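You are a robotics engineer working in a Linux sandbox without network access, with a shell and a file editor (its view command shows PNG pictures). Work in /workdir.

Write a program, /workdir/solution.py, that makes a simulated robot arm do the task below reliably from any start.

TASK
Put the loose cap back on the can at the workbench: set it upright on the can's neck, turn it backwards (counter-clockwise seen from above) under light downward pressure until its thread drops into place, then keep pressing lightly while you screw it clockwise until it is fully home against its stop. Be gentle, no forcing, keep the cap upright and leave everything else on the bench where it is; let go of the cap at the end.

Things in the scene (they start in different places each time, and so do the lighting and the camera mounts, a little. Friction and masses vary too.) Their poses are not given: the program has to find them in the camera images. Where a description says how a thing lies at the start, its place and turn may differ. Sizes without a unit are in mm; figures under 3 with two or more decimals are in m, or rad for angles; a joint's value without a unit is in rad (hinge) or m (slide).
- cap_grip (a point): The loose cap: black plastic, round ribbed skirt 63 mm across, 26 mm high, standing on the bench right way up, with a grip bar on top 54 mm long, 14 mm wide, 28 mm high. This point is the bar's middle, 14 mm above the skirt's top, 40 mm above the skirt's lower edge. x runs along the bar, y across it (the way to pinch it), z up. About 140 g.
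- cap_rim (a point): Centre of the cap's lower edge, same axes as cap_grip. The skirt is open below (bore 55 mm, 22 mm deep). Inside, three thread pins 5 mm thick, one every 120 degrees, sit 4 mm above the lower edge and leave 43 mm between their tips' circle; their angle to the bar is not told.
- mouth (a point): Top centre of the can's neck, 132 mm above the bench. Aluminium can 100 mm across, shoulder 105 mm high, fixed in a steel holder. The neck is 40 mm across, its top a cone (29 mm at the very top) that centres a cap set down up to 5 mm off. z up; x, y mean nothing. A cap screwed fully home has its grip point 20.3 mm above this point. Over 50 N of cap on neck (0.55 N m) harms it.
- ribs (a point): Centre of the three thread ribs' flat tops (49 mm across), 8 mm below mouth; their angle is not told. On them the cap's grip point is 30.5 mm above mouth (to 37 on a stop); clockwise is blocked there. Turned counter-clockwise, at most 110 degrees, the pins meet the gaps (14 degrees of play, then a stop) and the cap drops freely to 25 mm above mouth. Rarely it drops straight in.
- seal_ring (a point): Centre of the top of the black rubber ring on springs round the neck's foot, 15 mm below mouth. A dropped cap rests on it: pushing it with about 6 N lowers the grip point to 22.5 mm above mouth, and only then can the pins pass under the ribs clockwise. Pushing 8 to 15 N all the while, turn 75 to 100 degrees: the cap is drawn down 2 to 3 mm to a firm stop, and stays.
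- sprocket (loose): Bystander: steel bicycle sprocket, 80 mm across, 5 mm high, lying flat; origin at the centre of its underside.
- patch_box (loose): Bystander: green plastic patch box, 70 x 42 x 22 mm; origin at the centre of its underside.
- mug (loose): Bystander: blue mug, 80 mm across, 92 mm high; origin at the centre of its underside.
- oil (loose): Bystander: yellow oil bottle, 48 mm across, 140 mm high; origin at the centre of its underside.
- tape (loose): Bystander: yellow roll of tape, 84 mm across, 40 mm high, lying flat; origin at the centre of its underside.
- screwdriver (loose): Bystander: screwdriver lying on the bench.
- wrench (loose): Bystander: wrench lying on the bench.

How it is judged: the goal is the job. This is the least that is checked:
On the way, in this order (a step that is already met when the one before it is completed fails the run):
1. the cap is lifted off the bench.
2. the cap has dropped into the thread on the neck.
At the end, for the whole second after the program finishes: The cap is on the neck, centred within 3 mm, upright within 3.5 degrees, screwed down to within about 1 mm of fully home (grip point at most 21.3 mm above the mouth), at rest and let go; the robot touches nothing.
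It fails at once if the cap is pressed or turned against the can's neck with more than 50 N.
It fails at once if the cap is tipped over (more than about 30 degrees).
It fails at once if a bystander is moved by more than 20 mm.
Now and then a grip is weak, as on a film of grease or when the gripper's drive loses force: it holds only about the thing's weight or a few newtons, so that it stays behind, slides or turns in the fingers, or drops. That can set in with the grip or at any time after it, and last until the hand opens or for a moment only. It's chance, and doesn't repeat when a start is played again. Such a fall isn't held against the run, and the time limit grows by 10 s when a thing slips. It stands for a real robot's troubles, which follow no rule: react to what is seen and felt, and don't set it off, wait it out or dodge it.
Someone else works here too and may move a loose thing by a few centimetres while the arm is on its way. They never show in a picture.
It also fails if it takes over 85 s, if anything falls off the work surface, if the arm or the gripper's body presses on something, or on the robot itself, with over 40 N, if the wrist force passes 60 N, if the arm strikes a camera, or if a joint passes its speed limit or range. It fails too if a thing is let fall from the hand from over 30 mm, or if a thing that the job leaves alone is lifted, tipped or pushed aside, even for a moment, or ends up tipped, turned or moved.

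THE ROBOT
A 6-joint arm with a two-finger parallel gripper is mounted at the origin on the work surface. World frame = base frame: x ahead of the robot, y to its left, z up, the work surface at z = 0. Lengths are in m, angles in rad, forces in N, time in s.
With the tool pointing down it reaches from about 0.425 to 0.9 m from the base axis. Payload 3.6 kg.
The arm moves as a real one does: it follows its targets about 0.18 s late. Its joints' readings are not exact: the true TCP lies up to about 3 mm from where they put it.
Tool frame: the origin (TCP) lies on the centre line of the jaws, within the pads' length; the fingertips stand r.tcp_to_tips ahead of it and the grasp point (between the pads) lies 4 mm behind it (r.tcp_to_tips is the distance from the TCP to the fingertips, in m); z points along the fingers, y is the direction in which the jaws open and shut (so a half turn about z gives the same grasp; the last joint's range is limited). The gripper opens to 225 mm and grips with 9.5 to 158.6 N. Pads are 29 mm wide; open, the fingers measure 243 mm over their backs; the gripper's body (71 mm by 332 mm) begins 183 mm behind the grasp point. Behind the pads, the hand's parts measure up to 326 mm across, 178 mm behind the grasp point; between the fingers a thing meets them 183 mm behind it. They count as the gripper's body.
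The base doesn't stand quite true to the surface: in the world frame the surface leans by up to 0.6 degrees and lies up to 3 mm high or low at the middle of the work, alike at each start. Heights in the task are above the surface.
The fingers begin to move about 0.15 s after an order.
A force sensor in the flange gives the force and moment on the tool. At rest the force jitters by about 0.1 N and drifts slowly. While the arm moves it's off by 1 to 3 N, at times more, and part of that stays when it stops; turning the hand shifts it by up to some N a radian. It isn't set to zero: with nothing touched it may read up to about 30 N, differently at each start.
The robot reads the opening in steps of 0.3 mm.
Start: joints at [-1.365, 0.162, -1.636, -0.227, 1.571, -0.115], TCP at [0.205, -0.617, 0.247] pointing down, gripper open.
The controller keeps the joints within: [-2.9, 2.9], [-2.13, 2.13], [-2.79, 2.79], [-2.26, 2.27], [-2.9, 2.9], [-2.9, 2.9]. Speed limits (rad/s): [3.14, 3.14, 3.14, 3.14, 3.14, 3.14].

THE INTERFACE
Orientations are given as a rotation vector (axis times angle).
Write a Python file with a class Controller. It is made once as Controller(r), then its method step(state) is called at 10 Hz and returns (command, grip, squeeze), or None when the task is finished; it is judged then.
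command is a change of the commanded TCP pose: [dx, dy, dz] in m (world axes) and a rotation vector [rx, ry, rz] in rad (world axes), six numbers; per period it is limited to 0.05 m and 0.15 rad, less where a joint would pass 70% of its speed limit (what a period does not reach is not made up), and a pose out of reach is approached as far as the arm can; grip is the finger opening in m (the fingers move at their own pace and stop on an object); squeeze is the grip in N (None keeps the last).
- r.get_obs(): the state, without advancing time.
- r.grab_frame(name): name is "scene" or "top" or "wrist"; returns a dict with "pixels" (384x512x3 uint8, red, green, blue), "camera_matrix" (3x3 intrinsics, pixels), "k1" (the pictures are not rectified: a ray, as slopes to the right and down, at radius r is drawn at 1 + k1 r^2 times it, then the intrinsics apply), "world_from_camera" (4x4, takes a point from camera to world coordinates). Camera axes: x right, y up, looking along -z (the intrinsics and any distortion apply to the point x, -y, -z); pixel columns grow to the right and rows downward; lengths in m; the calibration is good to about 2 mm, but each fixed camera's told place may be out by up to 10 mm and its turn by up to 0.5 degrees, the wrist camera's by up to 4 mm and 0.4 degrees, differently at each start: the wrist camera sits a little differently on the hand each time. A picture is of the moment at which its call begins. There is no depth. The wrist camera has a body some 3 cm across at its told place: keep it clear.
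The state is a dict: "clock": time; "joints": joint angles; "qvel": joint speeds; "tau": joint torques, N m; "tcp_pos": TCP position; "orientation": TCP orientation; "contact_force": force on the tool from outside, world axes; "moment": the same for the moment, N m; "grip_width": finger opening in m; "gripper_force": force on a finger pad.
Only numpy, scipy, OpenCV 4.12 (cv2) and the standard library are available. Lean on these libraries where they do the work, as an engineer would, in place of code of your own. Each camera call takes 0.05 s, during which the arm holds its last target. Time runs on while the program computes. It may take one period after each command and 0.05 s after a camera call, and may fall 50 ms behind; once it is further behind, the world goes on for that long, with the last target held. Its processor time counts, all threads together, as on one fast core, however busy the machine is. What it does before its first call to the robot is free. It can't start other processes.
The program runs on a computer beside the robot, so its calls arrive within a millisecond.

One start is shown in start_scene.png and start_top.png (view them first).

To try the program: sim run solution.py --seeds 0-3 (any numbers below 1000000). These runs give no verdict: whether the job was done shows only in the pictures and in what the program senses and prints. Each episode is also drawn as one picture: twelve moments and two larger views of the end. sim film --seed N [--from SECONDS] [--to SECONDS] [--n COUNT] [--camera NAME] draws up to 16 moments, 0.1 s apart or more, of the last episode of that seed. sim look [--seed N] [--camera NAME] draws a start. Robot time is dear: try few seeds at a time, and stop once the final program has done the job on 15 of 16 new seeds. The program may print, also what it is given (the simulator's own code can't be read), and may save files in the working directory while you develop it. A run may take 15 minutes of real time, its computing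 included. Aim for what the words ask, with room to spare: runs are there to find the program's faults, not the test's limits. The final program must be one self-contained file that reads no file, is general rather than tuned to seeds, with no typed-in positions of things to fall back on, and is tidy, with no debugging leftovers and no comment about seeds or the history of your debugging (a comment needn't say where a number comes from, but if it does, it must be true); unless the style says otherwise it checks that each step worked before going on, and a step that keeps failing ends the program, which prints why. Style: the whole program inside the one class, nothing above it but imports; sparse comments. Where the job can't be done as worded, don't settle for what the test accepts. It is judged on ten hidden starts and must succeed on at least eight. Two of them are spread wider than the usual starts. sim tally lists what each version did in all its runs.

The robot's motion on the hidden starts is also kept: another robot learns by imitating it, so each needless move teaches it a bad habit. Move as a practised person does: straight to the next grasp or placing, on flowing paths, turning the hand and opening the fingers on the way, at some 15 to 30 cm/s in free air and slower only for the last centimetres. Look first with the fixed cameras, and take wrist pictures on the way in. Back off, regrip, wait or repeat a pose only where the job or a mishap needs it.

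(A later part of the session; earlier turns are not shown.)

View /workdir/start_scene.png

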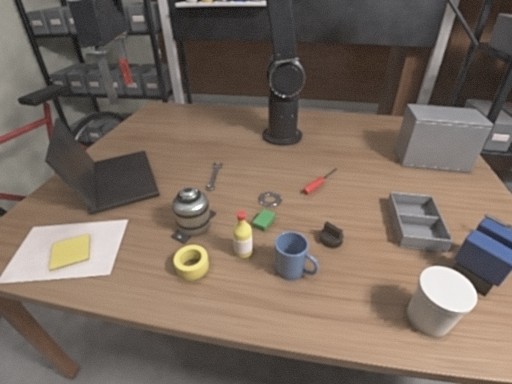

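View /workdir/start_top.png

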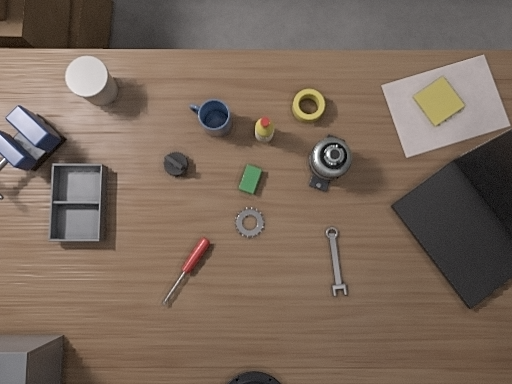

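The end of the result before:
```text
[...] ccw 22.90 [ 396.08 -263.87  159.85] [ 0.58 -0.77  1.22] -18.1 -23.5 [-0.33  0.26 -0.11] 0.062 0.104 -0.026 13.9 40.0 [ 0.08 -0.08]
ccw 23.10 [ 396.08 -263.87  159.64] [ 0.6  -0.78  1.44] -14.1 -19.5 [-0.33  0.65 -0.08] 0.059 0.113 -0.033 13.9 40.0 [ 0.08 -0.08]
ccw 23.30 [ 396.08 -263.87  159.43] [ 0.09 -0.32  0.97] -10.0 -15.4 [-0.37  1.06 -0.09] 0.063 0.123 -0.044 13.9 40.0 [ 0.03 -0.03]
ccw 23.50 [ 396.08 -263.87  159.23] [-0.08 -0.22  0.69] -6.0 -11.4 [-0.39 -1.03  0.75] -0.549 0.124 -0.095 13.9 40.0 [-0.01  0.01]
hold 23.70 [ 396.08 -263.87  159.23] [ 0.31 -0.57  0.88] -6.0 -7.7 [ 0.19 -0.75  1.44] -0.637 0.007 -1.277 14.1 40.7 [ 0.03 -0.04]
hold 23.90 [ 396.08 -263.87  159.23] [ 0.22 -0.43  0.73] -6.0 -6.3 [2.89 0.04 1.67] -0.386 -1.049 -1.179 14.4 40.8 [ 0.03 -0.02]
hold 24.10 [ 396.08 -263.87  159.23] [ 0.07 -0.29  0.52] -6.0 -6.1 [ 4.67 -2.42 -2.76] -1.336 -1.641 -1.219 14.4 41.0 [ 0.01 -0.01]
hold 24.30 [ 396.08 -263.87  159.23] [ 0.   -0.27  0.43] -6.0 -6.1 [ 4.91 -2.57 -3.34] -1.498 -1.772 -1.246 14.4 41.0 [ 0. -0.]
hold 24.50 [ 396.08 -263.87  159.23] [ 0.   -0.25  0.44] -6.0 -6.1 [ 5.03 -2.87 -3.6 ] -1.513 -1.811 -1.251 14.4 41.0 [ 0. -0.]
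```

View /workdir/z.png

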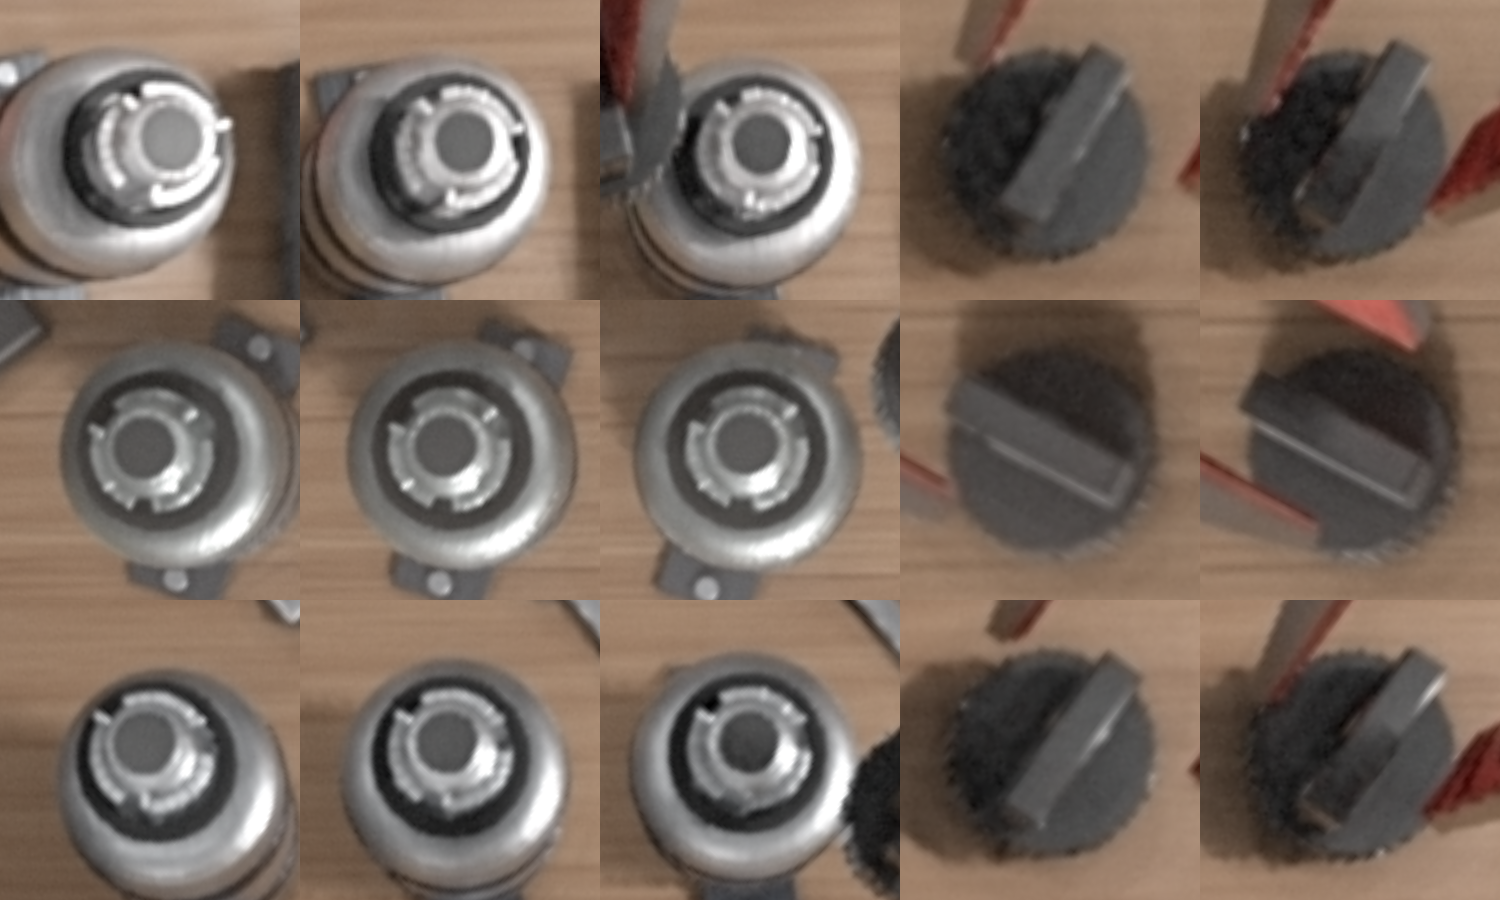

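```bash
cd /workdir; cat > vis.py <<'E'
import cv2
import numpy as np
from scipy.spatial.transform import Rotation
class V:
    def project(self, frame, points):
        pose, k = frame["world_from_camera"], frame["camera_matrix"]
        x, y, z = np.moveaxis((points - pose[:3, 3]) @ pose[:3, :3], -1, 0)
        u, v = x / -z, y / z
        stretch = 1 + frame["k1"] * (u * u + v * v)
        return np.stack([k[0, 0] * u * stretch + k[0, 2], k[1, 1] * v * stretch + k[1, 2]], -1)
    def sample(self, frame, points):
        where = self.project(frame, points).astype(np.float32)
        return cv2.remap(frame["pixels"].astype(np.float32), where, None, cv2.INTER_LINEAR, borderMode=cv2.BORDER_REPLICATE)
    def cal(self,frame,st,tips=.008):
        rot=Rotation.from_rotvec(st['orientation']).as_matrix();o=st['tcp_pos']
        eye=(frame['world_from_camera'][:3,3]-o)@rot
        xs=np.arange(-.03,.03,.0005);zs=np.arange(-.04,.04,.0005);seen=[]
        for side in (-.5,.5):
            y=side*st['grip_width']
            red=self.sample(frame,np.stack(np.broadcast_arrays(xs[:,None],y,zs),-1)@rot.T+o)@[1,-2,1]
            across=red[:,zs<-.015].mean(1)
            x=xs[across>(across.min()+np.percentile(across,80))/2].mean()
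            along=red[abs(xs-x)<.006].mean(0)
            z=zs[along>(along[zs<-.015].mean()+along[-10:].mean())/2].max()
            ray=np.array([x,y,z])-eye
            seen.append(eye+ray*(tips-eye[2])/ray[2])
        return np.mean(seen,0)*[1,1,0],seen
    def circle(self,frame,centre,radius,height,weights,reach=.004,dbg=False):
        a=np.linspace(0,2*np.pi,60,endpoint=False);n=np.stack([np.cos(a),np.sin(a),0*a],1)
        c=np.array(centre,float);t=np.linspace(-reach,reach,33)
        for _ in range(2):
            rim=c+radius*n
            rim[:,2]-=height*(n@(frame['world_from_camera'][:3,3]-c)>0)
            prof=self.sample(frame,rim[:,None]+n[:,None]*t[:,None])@weights
            g=cv2.GaussianBlur(np.gradient(prof,axis=1),(0,0),2,sigmaY=.3)
            off=t[g.argmax(1)];s=g.max(1);w0=np.clip(s/max(np.median(s),1e-6),0,1)*(abs(off)<reach)
            A=np.c_[n[:,:2],np.ones(60)];w=w0
            for k in range(6):
                x=np.linalg.lstsq(A*w[:,None],off*w,rcond=None)[0];e=off-A@x
                w=w0/np.sqrt(1+(e/.0005)**2)**(1+(k>2))
            c[:2]+=x[:2]
        return c,radius+x[2],np.mean((abs(e)<.0008)&(w0>.2))
E
cat > t.py <<'E'
from vis import *
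import pickle,glob
np.set_printoptions(precision=1,suppress=True,linewidth=200)
v=V()
o=[]
for f in sorted(glob.glob('data/s*.pkl')):
    d=pickle.load(open(f,'rb'));e,s=v.cal(d['wrist'],d['st']);o.append(np.r_[e[:2],s[1][:2]-s[0][:2]]*1e3)
print(np.array(o),np.mean(o,0))
for n,can,cap in (('2814',(.485,.246),(.466,-.06)),('2816',(.586,-.269),(.451,.319)),('2818',(.396,-.264),(.665,.188))):
    L,F=pickle.load(open(f'log/e_{n}.pkl','rb'))
    e,_=v.cal(F[1][3],F[1][2]);print(n,e*1e3)
    cc=np.r_[can,.132];cp=np.r_[cap,.026]
    for tag,nm,st,f in F[2:]:
        rot=Rotation.from_rotvec(st['orientation']).as_matrix()
        f=dict(f);T=f['world_from_camera'].copy();T[:3,3]-=rot@e;f['world_from_camera']=T
        p=st['tcp_pos']
        if .05<np.hypot(*(p[:2]-can))<.25:
            c,r,q=v.circle(f,cc-rot@e,.012,0,[1,1,1.]);c2,r2,q2=v.circle(f,c-[0,0,.015],.0315,.004,[1,1,1.])
            print(' can',tag,(cc-T[:3,3])*1e3,c*1e3,'%.1f %.2f'%(r*1e3,q),c2*1e3,'%.1f %.2f'%(r2*1e3,q2))
        if tag in('tocap','close') and np.hypot(*(p[:2]-cap))<.25:
            s=''
            for w in ([1,0,-1.],[1,0,-.5],[1.,0,0]):
                c,r,q=v.circle(f,cp-rot@e,.031,.026,w);s+=str(c[:2]*1e3)+'%.1f %.2f '%(r*1e3,q)
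            print(' cap',tag,(cp-T[:3,3])*1e3,s)
        if tag=='tocan' and np.hypot(*(p[:2]-can))>.06:
            c0=p+rot@[0,0,.015];s=''
            for w in ([1,0,-1.],[1,0,-.5],[1.,0,0]):
                c,r,q=v.circle(f,c0,.031,.026,w);s+=str(((c-c0)@rot)[:2]*1e3)+'%.1f %.2f '%(r*1e3,q)
            print('    hand',s)
E
python3 t.py
```

```text
[[ -2.7   2.   -1.2 225.7]
 [ -2.9   3.2  -1.1 225.7]
 [ -2.1  -2.2   1.  225.3]
 [ -2.3  -2.2   0.3 227.3]
 [ -3.    0.9   1.2 227.7]
 [ -1.    0.1   0.7 228.4]
 [  1.1   0.7   0.8 225. ]
 [  3.3   1.8  -0.7 225.6]
 [ -1.5  -0.1   0.9 227.5]
 [ -1.6   1.7   0.9 229.3]
 [ -1.4  -0.1  -1.3 227.2]
 [ -0.1   2.8  -0.8 227.3]] [ -1.2   0.7   0.1 226.8]
2814 [-2.9  1.   0. ]
 cap tocap [  15.5  277.3 -511.7] [466.7 -60.3]31.0 0.48 [466.8 -60. ]30.5 0.68 [466.7 -60. ]30.5 0.67 
 cap tocap [  -7.9  226.1 -500.5] [466.8 -60.1]30.7 0.52 [467.5 -60.3]30.8 0.53 [467.3 -60.1]30.8 0.60 
 cap tocap [ -29.7  174.5 -489. ] [468.1 -60.6]30.7 0.40 [468.  -61.2]31.1 0.58 [467.9 -61.1]31.0 0.58 
 cap tocap [ -49.7  127.1 -471.4] [468.9 -60.4]30.4 0.52 [469.1 -61.3]31.0 0.38 [469.3 -61.3]31.0 0.45 
 cap tocap [ -64.2   93.3 -452.7] [469.  -61.2]30.7 0.42 [469.8 -61.8]31.3 0.60 [469.8 -61.8]31.2 0.58 
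 cap tocap [ -68.3   77.4 -423.6] [469.9 -61. ]30.5 0.50 [469.9 -61.5]31.1 0.55 [469.9 -61.4]31.2 0.53 
 cap tocap [ -67.9   72.5 -381.6] [469.9 -61. ]30.6 0.57 [470.1 -61.9]31.1 0.57 [470.  -61.9]31.0 0.55 
 cap tocap [ -67.8   70.2 -342.4] [469.6 -61.1]30.4 0.43 [469.9 -62.1]30.8 0.50 [470.  -62.1]30.9 0.48 
 cap tocap [ -67.8   69.1 -318. ] [469.4 -60.9]29.9 0.40 [470.  -61.9]30.7 0.38 [470.1 -61.3]30.4 0.42 
 cap tocap [ -68.2   68.4 -307. ] [469.2 -61.5]30.1 0.43 [470.1 -62. ]30.7 0.48 [470.1 -61.9]30.7 0.52 
 cap tocap [ -68.4   68.2 -302.6] [469.5 -61.4]30.0 0.33 [470.2 -62.3]31.0 0.40 [470.1 -62.2]30.9 0.35 
 cap tocap [ -68.5   68.2 -301.1] [469.5 -61.7]30.3 0.33 [470.1 -62.4]31.0 0.40 [470.2 -62.3]31.0 0.40 
 cap close [ -68.5   68.1 -300.6] [468.6 -61.3]30.6 0.42 [469.7 -63.1]30.8 0.45 [469.9 -63.1]30.8 0.45 
    hand [-1.6 -1.5]32.4 0.23 [3.4 0. ]30.6 0.48 [3.3 0.1]30.6 0.50 
    hand [-1.4 -1.7]32.5 0.25 [ 3.3 -0.2]30.7 0.47 [ 3.4 -0.3]30.8 0.50 
    hand [-1.6 -2.2]32.2 0.38 [ 3.2 -0.2]31.0 0.45 [3.4 0.1]30.8 0.53 
    hand [ 1.8 -0.7]30.3 0.32 [3.7 0.3]30.4 0.55 [3.7 0.3]30.4 0.55 
    hand [-1.6  0.4]31.4 0.37 [3.6 0.3]30.3 0.48 [3.9 0.4]30.3 0.52 
    hand [-1.7 -1.2]32.1 0.33 [ 3.6 -0.3]30.6 0.45 [ 3.7 -0.1]30.5 0.52 
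 can tocan [ -81.4  263.9 -350.4] [484.7 250.4 132. ] 12.9 0.97 [485.1 249.6 117. ] 32.5 0.77
    hand [ 2.1 -0.8]30.2 0.32 [ 3.9 -0.3]30.8 0.38 [ 3.9 -0.3]30.8 0.37 
 can tocan [ -86.2  226.4 -357. ] [485.2 250.2 132. ] 12.5 0.98 [485.4 249.6 117. ] 32.5 0.87
    hand [-1.  -3.7]31.3 0.47 [ 3.4 -0.6]30.9 0.40 [ 3.6 -0.5]30.8 0.40 
 can tocan [ -90.5  189.8 -359.4] [485.5 250.2 132. ] 12.3 1.00 [485.9 249.7 117. ] 32.6 0.97
    hand [-1.  -3.7]31.3 0.40 [ 3.3 -0.4]30.7 0.33 [ 3.4 -1. ]31.1 0.40 
 can tocan [ -93.8  154.7 -360.5] [485.9 250.4 132. ] 12.0 1.00 [486.4 249.8 117. ] 32.5 0.92
    hand [ 1.  -1.6]30.3 0.33 [3.8 0.1]30.4 0.38 [3.8 0.1]30.4 0.42 
 can tocan [ -96.4  121.5 -360.4] [486.4 250.5 132. ] 11.9 1.00 [486.8 249.9 117. ] 32.6 0.93
    hand [ 2.4 -0.7]30.4 0.37 [3.6 0.2]30.3 0.40 [3.7 0.3]30.3 0.42 
 can tocan [ -98.5   90.4 -359.7] [486.7 250.5 132. ] 11.8 1.00 [487.4 250.1 117. ] 32.6 0.97
    hand [-1.8  0.7]31.1 0.38 [-1.1 -0.2]30.6 0.28 [-1.  -0.1]30.4 0.28 
 can tocan [-100.2   63.4 -359.6] [487.3 250.7 132. ] 11.8 0.98 [487.8 250.3 117. ] 32.7 0.92
    hand [-1.8  0.9]30.9 0.38 [ 0.5 -0.6]29.7 0.35 [ 0.7 -0.3]30.0 0.25 
2816 [-2.3 -2.2  0. ]
 can tocap [ 129.6   60.5 -407.3] [ 581.7 -271.2  132. ] 12.0 0.95 [ 581.2 -271.4  117. ] 32.9 0.68
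 can tocap [ 106.   -13.4 -407.2] [ 589.9 -269.2  132. ] 12.9 0.18 [ 582.  -270.9  117. ] 32.9 0.90
 can tocap [  87.8  -86.4 -407.1] [ 583.1 -271.2  132. ] 11.9 0.98 [ 583.  -270.4  117. ] 32.9 0.87
 can tocap [  74.3 -155.3 -407. ] [ 584.  -270.9  132. ] 11.9 1.00 [ 583.9 -270.   117. ] 33.0 0.83
 can tocap [  65.3 -219.5 -407. ] [ 585.  -270.7  132. ] 12.0 1.00 [ 584.9 -269.6  117. ] 33.0 0.68
 can tocap [  58.7 -278.6 -407. ] [ 585.9 -270.6  132. ] 11.9 0.97 [ 585.6 -269.7  117. ] 33.1 0.67
 cap tocap [ -70.3  139.6 -506.9] [450.6 318.7]30.4 0.55 [450.6 317.7]30.7 0.65 [450.9 317.7]30.8 0.62 
 cap tocap [ -68.6   84.  -498. ] [451.5 318.3]30.8 0.58 [451.  318.3]30.6 0.58 [451.4 317.9]30.9 0.60 
 cap tocap [ -67.1   28.5 -483.2] [452.2 318.9]31.1 0.60 [450.8 318.6]30.6 0.57 [450.8 318.7]30.6 0.58 
 cap tocap [ -64.9  -21.3 -463.6] [453.3 319.4]31.3 0.63 [451.6 318.2]30.7 0.60 [451.4 318.2]30.7 0.57 
 cap tocap [ -65.5  -57.  -447.6] [452.9 318.8]31.1 0.60 [451.8 318.3]30.7 0.40 [451.6 318.3]30.6 0.43 
 cap tocap [ -68.2  -71.7 -424.9] [454.2 319. ]30.5 0.58 [453.2 319.7]30.7 0.37 [453.3 319.7]30.5 0.37 
 cap tocap [ -68.8  -72.2 -382.9] [454.1 319. ]30.7 0.43 [453.1 319.8]30.6 0.48 [453.1 319.8]30.6 0.43 
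 cap tocap [ -68.9  -72.3 -343.9] [454.3 319.8]30.6 0.43 [453.9 320.1]30.6 0.52 [453.9 320.2]30.6 0.50 
 cap tocap [ -68.7  -71.8 -319.2] [454.2 320.3]30.8 0.55 [453.3 320.2]30.7 0.50 [453.3 320.2]30.7 0.47 
 cap tocap [ -69.   -69.3 -306.9] [454.4 320.2]30.4 0.43 [454.3 320.2]30.4 0.42 [454.3 320.3]30.5 0.37 
 cap tocap [ -69.1  -68.6 -302.6] [454.8 319.4]30.4 0.45 [454.5 320.2]30.5 0.42 [454.5 320.1]30.5 0.42 
 cap close [ -69.1  -68.5 -300.9] [453.3 320.1]30.7 0.42 [453.2 320.7]30.7 0.43 [453.1 320.7]30.6 0.43 
    hand [1.8 0.4]30.4 0.55 [ 1.2 -0.9]30.8 0.37 [ 1.5 -0.8]30.6 0.33 
    hand [1.7 0.5]30.4 0.60 [ 1.5 -0.4]30.6 0.45 [ 1.6 -0.5]30.5 0.43 
    hand [1.5 0.8]30.4 0.50 [ 1.2 -0.9]30.9 0.47 [ 1.2 -1.1]30.9 0.43 
    hand [1.6 0.4]30.5 0.57 [1.9 0.2]30.5 0.52 [2.  0.1]30.5 0.52 
    hand [1.7 0.3]30.5 0.55 [ 1.8 -0.3]30.6 0.48 [ 1.7 -0.4]30.6 0.42 
    hand [2.  0.3]30.4 0.57 [ 1.8 -0. ]30.5 0.50 [ 1.8 -0.1]30.5 0.40 
    hand [2.  0.5]30.5 0.57 [2.  0.2]30.5 0.50 [1.9 0.1]30.5 0.45 
    hand [1.7 0.7]30.6 0.60 [1.7 0.3]30.8 0.48 [1.7 0.2]30.7 0.38 
    hand [2.2 0.4]30.6 0.55 [2.1 0. ]30.5 0.45 [ 2. -0.]30.5 0.45 
    hand [1.9 0.3]30.6 0.55 [1.7 0.1]30.6 0.43 [ 2.  -0.1]30.3 0.40 
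    hand [1.8 0.6]30.5 0.50 [1.8 0.3]30.8 0.53 [1.7 0.4]30.8 0.50 
    hand [1.8 0.4]30.4 0.53 [1.8 0.4]30.7 0.53 [2.  0.5]30.7 0.50 
    hand [2.2 0.1]30.2 0.48 [1.8 0.5]30.7 0.45 [1.8 0.6]30.7 0.48 
    hand [ 1.7 -0. ]30.7 0.47 [2.  0.4]30.5 0.52 [2.  0.3]30.4 0.48 
    hand [ 1.4 -0.1]30.4 0.43 [2.  0.5]30.4 0.58 [2.1 0.5]30.4 0.57 
    hand [ 2.3 -0.1]30.3 0.52 [2.2 0.4]30.5 0.62 [2.3 0.5]30.4 0.57 
 can tocan [ -17.7 -170.5 -360.6] [ 587.  -271.3  132. ] 12.1 0.98 [ 587.3 -270.3  117. ] 32.7 0.78
    hand [1.5 0.2]30.7 0.45 [2.  0.6]30.6 0.48 [2.  0.7]30.5 0.52 
 can tocan [ -18.8 -138.5 -360.4] [ 586.7 -271.7  132. ] 12.2 0.98 [ 586.9 -270.7  117. ] 32.7 0.85
    hand [-0.4 -1.1]31.3 0.22 [2.2 0.4]30.5 0.40 [2.3 0.5]30.5 0.40 
 can tocan [ -21.3 -107.9 -360.6] [ 586.3 -272.1  132. ] 12.2 1.00 [ 586.7 -271.2  117. ] 32.6 0.92
    hand [ 1.3 -0. ]30.4 0.37 [1.6 0.7]30.5 0.47 [1.7 0.7]30.5 0.50 
 can tocan [ -25.1  -78.1 -361.8] [ 586.  -272.6  132. ] 12.1 1.00 [ 586.3 -271.7  117. ] 32.7 0.98
    hand [ 1.4 -0. ]30.1 0.47 [2.1 0.5]30.3 0.55 [2.2 0.5]30.3 0.55 
 can tocan [ -30.1  -49.4 -362.9] [ 585.6 -272.8  132. ] 12.2 1.00 [ 586.1 -272.2  117. ] 32.8 0.98
    hand [ 1.5 -0.4]30.5 0.47 [2.3 0.5]30.3 0.53 [2.3 0.4]30.4 0.52 
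 can tocan [ -36.2  -21.5 -363.8] [ 585.2 -273.   132. ] 12.2 1.00 [ 585.9 -272.8  117. ] 32.8 1.00
    hand [1.9 0.3]30.5 0.60 [2.1 0.6]30.5 0.58 [2.1 0.6]30.5 0.55 
 can tocan [ -42.3    4.2 -364.9] [ 584.9 -273.6  132. ] 12.3 1.00 [ 585.7 -273.5  117. ] 32.8 1.00
    hand [2.4 0.4]30.5 0.62 [2.2 0.6]30.5 0.55 [2.4 0.7]30.4 0.50 
2818 [-2.6  2.1  0. ]
 can tocap [  44.2  286.9 -404.6] [ 394.6 -266.8  132. ] 11.8 1.00 [ 394.6 -267.5  117. ] 32.3 0.78
 can tocap [  12.6  234.8 -406.8] [ 395.7 -266.2  132. ] 11.6 0.90 [ 395.5 -267.1  117. ] 32.1 0.93
 can tocap [ -15.6  184.5 -407.1] [ 396.5 -265.7  132. ] 11.6 0.90 [ 396.4 -266.6  117. ] 32.3 0.90
 can tocap [ -42.9  134.9 -407.1] [ 397.5 -265.6  132. ] 11.3 0.58 [ 397.9 -266.   117. ] 32.0 0.70
 can tocap [ -96.7   36.2 -407. ] [ 398.5 -264.6  132. ] 11.7 0.95 [ 399.2 -264.2  117. ] 32.4 0.83
 can tocap [-120.7  -14.6 -405.4] [ 399.1 -264.1  132. ] 11.9 0.92 [ 399.8 -263.4  117. ] 32.3 0.97
 can tocap [-146.1  -64.  -402.2] [ 399.9 -263.5  132. ] 12.1 0.98 [ 400.5 -262.9  117. ] 32.2 0.95
 can tocap [-172.7 -112.7 -402.5] [ 400.6 -263.2  132. ] 12.2 0.93 [ 401.3 -262.6  117. ] 32.2 0.93
 cap tocap [  43.   241.8 -506.2] [670. 189.]32.0 0.18 [670.  187.3]31.1 0.13 [667.4 188.5]30.1 0.20 
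 cap tocap [  16.2  192.9 -494.5] [665.2 187.4]30.5 0.27 [665.6 187.4]30.0 0.28 [665.9 187.6]30.3 0.28 
 cap tocap [ -10.3  144.6 -477.9] [667.9 190.5]31.0 0.20 [665.9 187.7]30.8 0.22 [665.6 187.5]31.4 0.30 
 cap tocap [ -32.4  103.6 -459.7] [664.4 188.9]31.9 0.25 [666.3 188.9]30.3 0.28 [666.6 188.2]30.7 0.28 
 cap tocap [ -44.5   79.1 -442.1] [669.  189.3]31.0 0.55 [668.8 188.3]31.4 0.52 [668.8 188.4]31.4 0.48 
 cap tocap [ -46.8   69.8 -404.7] [668.6 189.6]30.8 0.58 [669. 189.]31.1 0.53 [669. 189.]31.2 0.52 
 cap tocap [ -53.3   68.5 -371.1] [668.9 189.6]30.3 0.47 [669.3 188.6]31.1 0.48 [669.2 188.8]31.1 0.45 
 cap tocap [ -58.5   71.3 -342.3] [669.  189.8]30.3 0.53 [669.2 188.5]30.9 0.50 [669.3 188.4]30.9 0.50 
 cap tocap [ -61.    72.9 -317.7] [669.4 189.2]30.5 0.52 [669.5 188.8]30.8 0.57 [669.5 188.8]30.8 0.55 
 cap tocap [ -62.    73.6 -306.8] [669.5 189.2]30.7 0.37 [669.7 188.7]30.8 0.45 [669.7 188.8]30.9 0.37 
 cap tocap [ -62.3   73.8 -302.7] [669.2 189.1]30.5 0.38 [669.4 189.3]30.5 0.45 [669.5 189.5]30.7 0.43 
 cap tocap [ -62.4   73.8 -301.2] [669.2 189.5]30.4 0.38 [669.4 188.9]30.6 0.40 [669.4 189.2]30.6 0.43 
 cap close [ -62.5   73.8 -300.7] [666.6 188.1]30.4 0.40 [667.8 187.3]30.9 0.40 [667.9 187.1]30.9 0.40 
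    hand [-0.2 -0.4]30.1 0.52 [ 1.1 -0.2]30.6 0.57 [ 1.1 -0.2]30.6 0.58 
    hand [-0.2 -0.7]30.1 0.48 [ 1.1 -0.3]30.5 0.55 [ 1.2 -0.4]30.6 0.58 
    hand [-0.8 -0.6]30.2 0.38 [ 1.  -0.2]30.7 0.55 [ 1.  -0.2]30.6 0.55 
    hand [-0.6 -0.6]30.3 0.38 [ 1.1 -0.3]30.5 0.55 [ 1.2 -0.2]30.5 0.57 
    hand [-0.4 -1. ]30.0 0.43 [ 1.1 -0.3]30.5 0.55 [ 1.3 -0.3]30.5 0.57 
    hand [-0.3 -0.8]30.0 0.38 [ 1.1 -0.4]30.6 0.57 [ 1.1 -0.5]30.7 0.55 
    hand [-0.1 -0.9]30.1 0.42 [ 1.1 -0.3]30.5 0.50 [ 1.1 -0.3]30.5 0.52 
    hand [-0.3 -0.8]30.0 0.42 [ 1.2 -0.1]30.4 0.58 [ 1.2 -0.1]30.4 0.53 
    hand [-0.1 -0.6]30.2 0.37 [ 1.2 -0.3]30.4 0.55 [ 1.2 -0.2]30.4 0.57 
    hand [ 0.5 -0.7]30.2 0.42 [ 1.1 -0.3]30.4 0.57 [ 1.1 -0.3]30.4 0.57 
    hand [0.  0.3]31.1 0.42 [ 1.1 -0.4]30.4 0.53 [ 1.1 -0.4]30.4 0.52 
    hand [ 0.4 -0.5]30.5 0.32 [ 1.  -0.2]30.5 0.58 [ 1.3 -0.2]30.5 0.55 
    hand [ 0.5 -0.7]30.4 0.42 [ 1.2 -0.1]30.4 0.58 [ 1.2 -0.2]30.4 0.62 
 can tocan [-171.5 -120.7 -364.3] [ 400.4 -264.3  132. ] 12.3 0.88 [ 401.  -263.7  117. ] 32.3 0.80
    hand [-1.2 -2.3]31.1 0.38 [ 1.3 -0.2]30.4 0.58 [ 1.3 -0.2]30.4 0.60 
 can tocan [-158.   -96.2 -364.4] [ 400.  -264.5  132. ] 12.2 0.92 [ 400.7 -263.9  117. ] 32.3 0.92
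    hand [-1.5 -2.5]30.9 0.38 [ 1.1 -0.4]30.4 0.53 [ 1.2 -0.4]30.4 0.53 
 can tocan [-144.5  -71.7 -364.4] [ 399.6 -264.7  132. ] 12.2 0.92 [ 400.4 -264.1  117. ] 32.3 0.97
    hand [-1.  -1.5]30.5 0.38 [ 0.9 -0.9]30.8 0.50 [ 0.7 -1.1]31.0 0.45 
 can tocan [-131.   -47.2 -364.5] [ 399.3 -265.   132. ] 12.1 0.97 [ 399.9 -264.3  117. ] 32.4 0.98
    hand [-0.2 -1. ]30.0 0.42 [ 1.1 -0.3]30.5 0.58 [ 1.2 -0.3]30.4 0.57 
 can tocan [-117.3  -22.7 -364.5] [ 398.8 -265.2  132. ] 12.1 0.95 [ 399.7 -264.6  117. ] 32.4 0.98
    hand [-0.4 -0.4]30.7 0.38 [ 1.1 -0.4]30.4 0.53 [ 1.2 -0.3]30.4 0.55 
 can tocan [-102.8    0.9 -364.5] [ 398.4 -265.4  132. ] 12.0 1.00 [ 399.1 -265.   117. ] 32.3 0.97
    hand [-1.   0.3]31.3 0.43 [ 1.  -0.2]30.6 0.55 [ 1.  -0.3]30.6 0.50 
 can tocan [ -89.    22.3 -364.5] [ 398.2 -265.4  132. ] 11.9 1.00 [ 398.7 -265.1  117. ] 32.4 0.95
    hand [ 0.6 -0.5]30.2 0.40 [ 1.3 -0.4]30.5 0.52 [ 1.3 -0.4]30.5 0.52
```

```bash
cd /workdir; cat > solution.py <<'E'
import cv2
import numpy as np
from scipy.spatial.transform import Rotation


class Controller:
    """Picks up the loose cap by its bar and screws it onto the can by feel."""

    DT = 0.1
    SKIRT_TOP, GRIP_HEIGHT, MOUTH_HEIGHT = 0.026, 0.040, 0.132
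    TRAVEL_HEIGHT, CARRY_HEIGHT, MIN_REACH = 0.25, 0.215, 0.46
    OPEN = 0.044
    SQUEEZE = 11.0
    FLANGE_LEVER = 0.41
    STIFFNESS = 10000.0

    class Stop(Exception):
        """The job cannot go on."""

    def __init__(self, r):
        cv2.setNumThreads(1)
        self.r = r
        self.script = self.job()
        self.pose = None
        self.velocity = np.zeros(4)
        self.grip = self.OPEN
        self.camera_error = np.zeros(3)
        self.sightings = []
        self.sag = 0.0

    def step(self, state):
        self.state = state
        self.tcp = np.array(state["tcp_pos"])
        self.axes = Rotation.from_rotvec(state["orientation"]).as_matrix()
        yaw = np.arctan2(self.axes[1, 0], self.axes[0, 0])
        if self.pose is None:
            self.pose = np.r_[self.tcp, yaw]
            self.lagged = self.pose.copy()
        self.yaw = self.nearest(yaw, self.pose[3], 2 * np.pi)
        try:
            move = next(self.script)
        except StopIteration:
            return None
        except self.Stop as reason:
            print("Stopped:", reason)
            return None
        self.lagged += 0.55 * (self.pose - self.lagged)
        self.pose += move
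        return np.r_[move[:3], 0, 0, move[3]], self.grip, self.SQUEEZE

    def job(self):
        self.survey()
        yield from self.pick()
        yield from self.carry()
        yield from self.lower()
        for _ in range(4):
            yield from self.bear_down()
            print("height", self.height())
            if self.height() < 0.0265:
                break
            yield from self.turn_back()
        yield from self.screw()
        yield from self.let_go()

    # ---- seeing

    @staticmethod
    def nearest(angle, reference, period):
        return angle + period * np.round((reference - angle) / period)

    @staticmethod
    def project(frame, points):
        pose, k = frame["world_from_camera"], frame["camera_matrix"]
        x, y, z = np.moveaxis((points - pose[:3, 3]) @ pose[:3, :3], -1, 0)
        u, v = x / -z, y / z
        stretch = 1 + frame["k1"] * (u * u + v * v)
        return np.stack([k[0, 0] * u * stretch + k[0, 2], k[1, 1] * v * stretch + k[1, 2]], -1)

    def sample(self, frame, points):
        where = self.project(frame, points).astype(np.float32)
        return cv2.remap(frame["pixels"], where, None, cv2.INTER_LINEAR).astype(np.float32)

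    def plan_view(self, frame, centre, half, cell):
        xs, ys = (centre[i] + np.arange(-half[i], half[i] + cell / 2, cell) for i in (0, 1))
        points = np.stack(np.broadcast_arrays(xs[:, None], ys, centre[2]), -1)
        red, green, blue = cv2.split(self.sample(frame, points))
        high, low = np.maximum(np.maximum(red, green), blue), np.minimum(np.minimum(red, green), blue)
        grey = np.clip((0.3 - (high - low) / (high + 10)) / 0.12, 0, 1)
        return points, (red + green + blue) / 3 / frame["level"], grey

    @staticmethod
    def ring_mean(image, cell, inner, outer, sector=None):
        n = int(outer / cell)
        x, y = np.mgrid[-n:n + 1, -n:n + 1] * cell
        radius = np.hypot(x, y)
        kernel = (radius >= inner) & (radius <= outer)
        if sector is not None:
            kernel &= x * np.cos(sector) + y * np.sin(sector) > 0
        return cv2.filter2D(image, -1, (kernel / kernel.sum()).astype(np.float32))

    def picture(self, name):
        frame = dict(self.r.grab_frame(name))
        frame["level"] = np.percentile(frame["pixels"][::8, ::8].mean(-1), 65)
        if name == "wrist":
            frame["world_from_camera"] = np.array(frame["world_from_camera"])
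            frame["world_from_camera"][:3, 3] -= self.axes @ self.camera_error
        return frame

    def spot_cap(self, frame, centre, half, cell):
        points, value, grey = self.plan_view(frame, centre, half, cell)
        dark = grey * np.clip((1 - value) / 0.2, 0, 1)
        score = self.ring_mean(dark, cell, 0, 0.030) - self.ring_mean(dark, cell, 0.033, 0.047)
        best = np.unravel_index(score.argmax(), score.shape)
        return points[best], score[best]

    def spot_can(self, frame, centre, half, cell):
        points, value, grey = self.plan_view(frame, np.r_[centre[:2], self.MOUTH_HEIGHT - 0.012], half, cell)
        value = np.minimum(value, 1.3)
        neck, seal, shoulder = (self.ring_mean(value, cell, *radii)
                                for radii in ((0.013, 0.022), (0.026, 0.031), (0.036, 0.045)))
        score = (np.minimum(neck, shoulder) - seal) * self.ring_mean(grey, cell, 0, 0.045)
        best = np.unravel_index(score.argmax(), score.shape)
        return np.r_[points[best][:2], self.MOUTH_HEIGHT], score[best]

    def bar_angle(self, frame, cap):
        points, value, _ = self.plan_view(frame, cap + [0, 0, 0.016], (0.024, 0.024), 0.001)
        shade = np.log(value + 0.15)
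        offsets = (points - cap)[..., :2]
        inside = np.linalg.norm(offsets, axis=-1) < 0.021
        slopes = np.stack(np.gradient(shade), -1)[inside]
        angles = np.radians(np.arange(0, 180, 1.5))
        strength = []
        for normal in np.c_[-np.sin(angles), np.cos(angles)]:
            lines = (offsets[inside] @ normal * 1000 + 24.5).astype(int)
            strength.append(np.sum(np.bincount(lines, slopes @ normal) ** 2))
        return angles[np.argmax(strength)]

    def fit_circle(self, frame, centre, radius, height, colour):
        angles = np.linspace(0, 2 * np.pi, 60, endpoint=False)
        normals = np.c_[np.cos(angles), np.sin(angles), np.zeros(60)]
        design = np.c_[normals[:, :2], np.ones(60)]
        steps = np.linspace(-0.004, 0.004, 33)
        centre = np.array(centre)
        for _ in range(2):
            outline = centre + radius * normals
            outline[:, 2] -= height * (normals @ (frame["world_from_camera"][:3, 3] - centre) > 0)
            profiles = self.sample(frame, outline[:, None] + normals[:, None] * steps[:, None]) @ colour
            slopes = cv2.GaussianBlur(np.gradient(profiles, axis=1), (0, 0), 2, sigmaY=0.3)
            edges, strength = steps[slopes.argmax(1)], slopes.max(1)
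            trust = np.clip(strength / max(np.median(strength), 1e-6), 0, 1) * (abs(edges) < steps[-1])
            weights = trust
            for power in (0.5, 0.5, 0.5, 1, 1, 1):
                fit = np.linalg.lstsq(design * weights[:, None], edges * weights, rcond=None)[0]
                misfit = edges - design @ fit
                weights = trust / (1 + (misfit / 0.0005) ** 2) ** power
            centre[:2] += fit[:2]
        return centre, np.mean((abs(misfit) < 0.0008) & (trust > 0.2) & (abs(fit[2]) < 0.0015))

    def fit_cap(self, frame, centre):
        return self.fit_circle(frame, centre, 0.0307, self.SKIRT_TOP, [1, 0, -0.3])

    def calibrate_wrist(self):
        frame = self.picture("wrist")
        eye = (frame["world_from_camera"][:3, 3] - self.tcp) @ self.axes
        xs, zs = np.arange(-0.03, 0.03, 0.0005), np.arange(-0.04, 0.04, 0.0005)
        width, seen = self.state["grip_width"], []
        for y in (-width / 2, width / 2):
            face = np.stack(np.broadcast_arrays(xs[:, None], y, zs), -1)
            red = self.sample(frame, face @ self.axes.T + self.tcp) @ [1, -2, 1]
            across = red[:, zs < -0.015].mean(1)
            x = xs[across >= (across.min() + np.percentile(across, 80)) / 2].mean()
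            along = red[np.argsort(abs(xs - x))[:24]].mean(0)
            z = zs[along >= (along[zs < -0.015].mean() + along[-10:].mean()) / 2].max()
            seen.append((np.array([x, y, z]) - eye) / (z - eye[2]))
        depth = (width + 0.0018) / (seen[1][1] - seen[0][1])
        error = eye + depth * np.mean(seen, 0) - [0, 0, self.r.tcp_to_tips]
        if np.linalg.norm(error) < 0.009:
            self.camera_error = error

    def survey(self):
        self.calibrate_wrist()
        frame = self.picture("top")
        self.can, can_score = self.spot_can(frame, (0.6, 0), (0.33, 0.54), 0.003)
        self.cap, cap_score = self.spot_cap(frame, (0.6, 0, self.SKIRT_TOP), (0.33, 0.54), 0.004)
        self.cap = self.spot_cap(frame, self.cap, (0.05, 0.05), 0.002)[0]
        self.bar = self.bar_angle(frame, self.cap)
        print("survey", self.cap, cap_score, self.can, can_score, self.camera_error * 1000)

    def in_view(self, point, radius):
        x, y, z = (point - self.tcp) @ self.axes
        depth = z + 0.286
        return -0.6 < (x - radius - 0.09) / depth and (x + radius - 0.09) / depth < 0.33 and abs(y - 0.026) + radius < 0.7 * depth

    def track_cap(self):
        frame = self.picture("wrist")
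        rough, score = self.spot_cap(frame, self.cap, (0.1, 0.1), 0.002)
        centre, support = self.fit_cap(frame, rough)
        print("cap", self.state["clock"], centre, score, support)
        if score < 0.6 or support < 0.25:
            return False
        self.cap = centre
        if self.tcp[2] > 0.075:
            self.bar = self.bar_angle(frame, centre)
        return True

    def track_can(self, frame):
        guess = self.can
        if not self.sightings:
            guess = self.spot_can(frame, guess, (0.07, 0.07), 0.002)[0]
        centre, support = self.fit_circle(frame, np.r_[guess[:2], self.MOUTH_HEIGHT], 0.012, 0, [1, 1, 1])
        print("can", self.state["clock"], centre, support)
        if support < 0.8:
            return
        self.sightings.append((centre[:2], frame["world_from_camera"][:3, 3], self.tcp[:2]))
        rows, values = [[0, 0, 1 / 0.004, 0], [0, 0, 0, 1 / 0.01]], [0, 0]
        for seen, eye, tcp in self.sightings:
            slant, (dx, dy) = (seen - eye[:2]) / (eye[2] - self.MOUTH_HEIGHT), seen - tcp
            spread = 0.0002 + 0.003 * np.hypot(dx, dy)
            rows += list(np.c_[np.eye(2), slant, [-dy, dx]] / spread)
            values += list(seen / spread)
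        fit = np.linalg.lstsq(np.array(rows), np.array(values), rcond=None)[0]
        self.can = fit[:3] + [0, 0, self.MOUTH_HEIGHT]
        print("   ->", self.can, fit[3])

    # ---- moving

    def brake(self, distance, top, rate):
        lead = rate * self.DT / 2
        return np.sign(distance) * min(top, np.sqrt(2 * rate * abs(distance) + lead ** 2) - lead, abs(distance) / self.DT)

    def heading(self, goal):
        here = self.pose[:2]
        distance = np.linalg.norm(goal - here)
        way = (goal - here) / max(distance, 1e-9)
        keep_out, along = min(self.MIN_REACH, np.linalg.norm(goal)), -here @ way
        if 0 < along < distance and np.linalg.norm(here + along * way) < keep_out:
            side = np.sign(here[0] * way[1] - here[1] * way[0])
            angle = np.arctan2(-here[1], -here[0]) - side * np.arcsin(min(1, keep_out / np.linalg.norm(here)))
            way = np.array([np.cos(angle), np.sin(angle)])
        return way, distance

    def fly(self, xy, yaw, gaps, heights, top_speed=0.29):
        way, distance = self.heading(xy)
        turn = yaw - self.pose[3]
        rise = np.interp(distance + 0.02 * abs(turn), gaps, heights) - self.pose[2]
        turn_rate = np.clip(abs(turn) * 0.29 / max(distance - 0.08, 0.01), 0, 1.3)
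        wanted = np.r_[way * self.brake(distance, top_speed, 0.35), self.brake(rise, 0.24, 0.35), self.brake(turn, turn_rate, 2)]
        change = wanted - self.velocity
        change[:2] *= min(1, 0.07 / max(np.linalg.norm(change[:2]), 1e-9))
        change[2:] = np.clip(change[2:], [-0.07, -0.3], [0.07, 0.3])
        self.velocity += change
        return self.velocity * self.DT

    def neutral_yaw(self, xy):
        swing = np.arctan2(xy[1], xy[0]) - np.arctan2(self.tcp[1], self.tcp[0])
        return self.yaw + self.state["joints"][5] + swing

    def placing_yaws(self):
        return self.neutral_yaw(self.can) + np.linspace(-0.65, 0.3, 20)

    def grasp_yaw(self):
        middle, window = self.neutral_yaw(self.cap), self.placing_yaws()
        options = self.nearest(self.bar, middle, np.pi) + np.pi * np.array([-1, 0, 1])
        options = options[abs(options - middle) < 2.4]
        return min(options, key=lambda yaw: abs(yaw - self.yaw) + 1.5 * abs(window - yaw).min())

    def pick(self):
        yaw = self.grasp_yaw()
        for tick in range(200):
            gap = np.linalg.norm(self.cap[:2] - self.tcp[:2])
            if tick % 3 == 0:
                if gap < 0.22 and self.in_view(self.cap, 0.04):
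                    self.track_cap()
                    yaw = self.nearest(self.bar, yaw, np.pi)
                elif np.linalg.norm(self.can[:2] - self.tcp[:2]) < 0.2 and self.in_view(self.can, 0.04):
                    self.track_can(self.picture("wrist"))
            if np.linalg.norm(self.tcp - np.r_[self.cap[:2], self.GRIP_HEIGHT]) < 0.006:
                break
            yield self.fly(self.cap[:2], yaw, [0.004, 0.02, 0.25], [self.GRIP_HEIGHT, 0.165, self.TRAVEL_HEIGHT])
        self.grip = 0.0
        for _ in range(12):
            if self.state["gripper_force"] > 0.6 * self.SQUEEZE:
                break
            yield self.fly(self.cap[:2], yaw, [0], [self.GRIP_HEIGHT])
        self.hold_height = self.tcp[2] - self.GRIP_HEIGHT

    def carry(self):
        window = self.placing_yaws()
        yaw = window[np.argmin(abs(window - self.yaw))]
        start_yaw = self.pose[3]
        for tick in range(200):
            gap = np.linalg.norm(self.can[:2] - self.tcp[:2])
            if tick % 2 == 0 and 0.05 < gap < 0.2 and self.in_view(self.can, 0.02):
                self.track_can(self.picture("wrist"))
            hover = self.can[2] + 0.044
            if gap < 0.004 and self.tcp[2] < hover + 0.004:
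                return
            speed = np.interp(self.pose[2], [0.13, 0.17], [0, 0.29])
            yield self.fly(self.can[:2], yaw if self.pose[2] > 0.06 else start_yaw, [0.004, 0.02, 0.1], [hover, hover + 0.015, self.CARRY_HEIGHT], speed)

    # ---- feeling

    def wrench(self):
        return np.r_[self.state["contact_force"], self.state["moment"]]

    def load(self):
        return self.wrench() - self.tare

    def height(self):
        return self.tcp[2] - self.hold_height - self.can[2]

    def press(self, force, turn=0.0):
        load = self.load()
        side = np.array([-load[4], load[3]]) / self.FLANGE_LEVER
        size = np.linalg.norm(side)
        slide = side / max(size, 1e-9) * min(0.0005, 8e-5 * max(size - 0.6, 0))
        sink = 0.5 * ((load[2] - force) / self.STIFFNESS + self.lagged[2] - self.pose[2])
        if load[2] < 1.2:
            sink = -0.0006
        return np.r_[slide, np.clip(sink, -0.0006, 0.0008), turn]

    def lower(self):
        readings = []
        for _ in range(3):
            yield np.array([0, 0, -0.0006, 0])
            readings.append(self.wrench())
        self.tare = np.mean(readings[1:], 0)

    def bear_down(self):
        for _ in range(100):
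            if self.load()[2] > (11 if self.height() < 0.0265 else 5):
                return
            yield self.press(13 if self.height() < 0.0265 else 7)

    def turn_back(self):
        rate = 0.0
        for _ in range(60):
            load = self.load()
            if load[2] < 2.5 or load[5] < -0.22:
                break
            rate = min(rate + 0.025, 0.06)
            yield self.press(7, rate)
        self.edge = self.yaw
        yield self.press(7, max(self.yaw + 0.11 - self.pose[3], 0))

    def screw(self):
        for _ in range(100):
            if self.load()[5] > 0.3 or self.edge - self.yaw > 2:
                break
            yield self.press(11, -0.025)
        print("turned", np.degrees(self.edge - self.yaw), self.height())
        for _ in range(6):
            yield self.press(11)

    def let_go(self):
        self.grip = self.OPEN
        for _ in range(4):
            yield np.zeros(4)
        self.velocity[:] = 0
        z = self.pose[2] + 0.05
        while self.tcp[2] < z - 0.005:
            yield self.fly(self.pose[:2], self.pose[3], [0], [z])
E
cat > wrap.txt <<'E'


_Base = Controller
class Controller(_Base):
    def __init__(s, r):
        import numpy as np
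        np.set_printoptions(precision=4, suppress=True)
        super().__init__(r); s._log=[]; s._fr=[]
    def _tag(s):
        g=s.script; n=''
        while g is not None and getattr(g,'gi_frame',None) is not None:
            n=g.gi_code.co_name; g=g.gi_yieldfrom
        return n
    def picture(s, name):
        f=super().picture(name); s._fr.append((name,s.state,f)); return f
    def step(s, st):
        import pickle, os
        out=super().step(st)
        s._log.append((s._tag(),st,s.pose.copy(),getattr(s,'tare',None),s.height() if hasattr(s,'tare') else 0,s.grip))
        if out is None:
            pickle.dump((s._log,s._fr),open('/workdir/log/r_%d.pkl'%os.getpid(),'wb')); print('LOG',os.getpid())
        return out
E
cat > l.py <<'E'
import pickle,sys,numpy as np
from scipy.spatial.transform import Rotation as R
L,F=pickle.load(open('log/r_%s.pkl'%sys.argv[1],'rb'))
a=float(sys.argv[2]) if len(sys.argv)>2 else None;b=float(sys.argv[3]) if len(sys.argv)>3 else 999
for t,st,p,tare,h,g in L:
    if (a is None and tare is None) or (a is not None and not a<=st['clock']<=b): continue
    m=R.from_rotvec(st['orientation']).as_matrix();w=np.r_[st['contact_force'],st['moment']]-(0 if tare is None else tare)
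    print('%-9s %5.2f cmd %6.1f %6.1f %5.1f %6.1f | err %4.1f %4.1f %4.1f yaw %6.1f h %4.1f F %4.1f %4.1f %5.1f M %5.2f %5.2f %6.3f w %4.1f %4.1f'%(t[:9],st['clock'],*p[:3]*1e3,np.degrees(p[3]),*(st['tcp_pos']-p[:3])*1e3,np.degrees(np.arctan2(m[1,0],m[0,0])),h*1e3,*w,st['grip_width']*1e3,st['gripper_force']))
E
cat > dev.sh <<'E'
cat solution.py wrap.txt > dev.py; sim run dev.py --seeds $1
E
bash dev.sh 0-2
```

```text
seed 0: ran (26.47 s, 0.12 s of it while the program computed)
  peaks (forces smoothed over 0.04 s; joint_speed as a share of its limit): {'wrist_N': 11.25, 'joint_speed': 0.3}
  printed:
    survey [ 0.476 -0.058  0.026] 0.9467995601743548 [0.498 0.255 0.132] 0.6613889943942182 [-2.596   1.0978 -0.9204]
    cap 2.025 [ 0.467  -0.0606  0.026 ] 0.9014589505056037 0.55
    cap 2.375 [ 0.4684 -0.0614  0.026 ] 0.9638348583210019 0.4666666666666667
    cap 2.725 [ 0.4691 -0.0617  0.026 ] 0.9636347155604644 0.5166666666666667
    cap 3.075 [ 0.4699 -0.0616  0.026 ] 0.9678048626711595 0.5
    cap 3.425 [ 0.47   -0.0623  0.026 ] 0.9058005998637855 0.48333333333333334
    cap 3.775 [ 0.4703 -0.0614  0.026 ] 0.79790050956877 0.38333333333333336
    can 5.825 [0.4856 0.2498 0.132 ] 1.0
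       -> [0.4856 0.2498 0.132 ] -6.862824404961715e-16
    can 6.075 [0.4865 0.25   0.132 ] 0.9833333333333333
       -> [0.4867 0.2502 0.1314] 0.004581709592138411
    can 6.325 [0.4872 0.2506 0.132 ] 0.9
       -> [0.4873 0.2511 0.1299] 0.009748534116466829
    height 0.032169806727482514
    height 0.020742009508443265
    turned 88.27465578215147 0.02075099255800858
    LOG 15352
seed 1: ran (26.2 s)
  peaks (forces smoothed over 0.04 s; joint_speed as a share of its limit): {'wrist_N': 11.8, 'joint_speed': 0.25}
  printed:
    survey [0.448 0.334 0.026] 0.9234602062245206 [ 0.579 -0.258  0.132] 0.6581011015080511 [-2.0823 -2.1292 -0.7049]
    can 1.9 [ 0.5826 -0.271   0.132 ] 0.9666666666666667
       -> [ 0.5826 -0.271   0.132 ] 4.023340724036398e-16
    can 2.25 [ 0.584  -0.2708  0.132 ] 0.9833333333333333
       -> [ 0.5831 -0.272   0.1307] 0.005471316340322337
    cap 3.5 [0.4507 0.3179 0.026 ] 0.972059178920798 0.45
    cap 3.85 [0.451  0.3184 0.026 ] 0.9652321980305274 0.5166666666666667
    cap 4.2 [0.4523 0.3182 0.026 ] 0.9585823450665568 0.5
    cap 4.55 [0.4534 0.3199 0.026 ] 0.8996082573116249 0.4
    cap 4.9 [0.4546 0.32   0.026 ] 0.7904402524935101 0.38333333333333336
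    can 8.05 [ 0.5862 -0.2716  0.132 ] 1.0
       -> [ 0.5832 -0.2733  0.1288] 0.011958903410053696
    can 8.3 [ 0.5856 -0.2724  0.132 ] 1.0
       -> [ 0.5833 -0.2735  0.1284] 0.01254558331275201
    can 8.55 [ 0.585  -0.2732  0.132 ] 1.0
       -> [ 0.5833 -0.2736  0.1282] 0.012544361040278227
    height 0.03309908610305526
    height 0.027078172004131346
    height 0.027417364835218727
    height 0.027278958615881366
    turned 96.98954830181566 0.023105132329430178
    LOG 15353
seed 2: ran (27.1 s)
  peaks (forces smoothed over 0.04 s; joint_speed as a share of its limit): {'wrist_N': 12.98, 'joint_speed': 0.2}; upsets: ['cap was moved 19 mm at 3.8 s']
  printed:
    survey [0.662 0.202 0.026] 0.9503075327593526 [ 0.408 -0.261  0.132] 0.6871360707150822 [-3.1501  2.0162  1.592 ]
    can 1.3 [ 0.4283 -0.3153  0.132 ] 0.0
    can 1.65 [ 0.3971 -0.2644  0.132 ] 0.4666666666666667
    can 2.0 [ 0.3979 -0.2648  0.132 ] 0.9166666666666666
       -> [ 0.3979 -0.2648  0.132 ] -5.870725368492051e-16
    can 2.35 [ 0.3991 -0.2645  0.132 ] 0.9333333333333333
       -> [ 0.3975 -0.2643  0.1294] 0.006712269262208205
    can 2.7 [ 0.4001 -0.264   0.132 ] 0.95
       -> [ 0.3974 -0.2641  0.1288] 0.007897846656212348
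    cap 3.35 [0.6505 0.1976 0.026 ] 0.8554020262310348 0.6666666666666666
    cap 3.7 [0.652  0.1978 0.026 ] 0.9354180291586759 0.6
    cap 4.05 [0.6692 0.1883 0.026 ] 0.9700070956391412 0.65
    cap 4.4 [0.6697 0.1887 0.026 ] 0.9574121280078813 0.5
    cap 4.75 [0.6699 0.188  0.026 ] 0.8332754723639011 0.43333333333333335
    cap 5.1 [0.5685 0.2859 0.026 ] 0.828054576222722 0.21666666666666667
    can 7.95 [ 0.3989 -0.266   0.132 ] 0.85
       -> [ 0.3976 -0.2644  0.1306] 0.008660983513165913
    can 8.2 [ 0.3983 -0.2659  0.132 ] 0.9833333333333333
       -> [ 0.3977 -0.2646  0.1313] 0.008972618797796964
    can 8.45 [ 0.398  -0.2658  0.132 ] 1.0
       -> [ 0.3976 -0.2648  0.1311] 0.008371076258297711
    height 0.029229536432092473
    height 0.017844693024566732
    turned 78.23835728773858 0.01785674970531259
    LOG 15354
seed 0 drawn, picture: /workdir/pics/film_18_0.png
seed 1 drawn, picture: /workdir/pics/film_18_1.png
seed 2 drawn, picture: /workdir/pics/film_18_2.png
3 run
```

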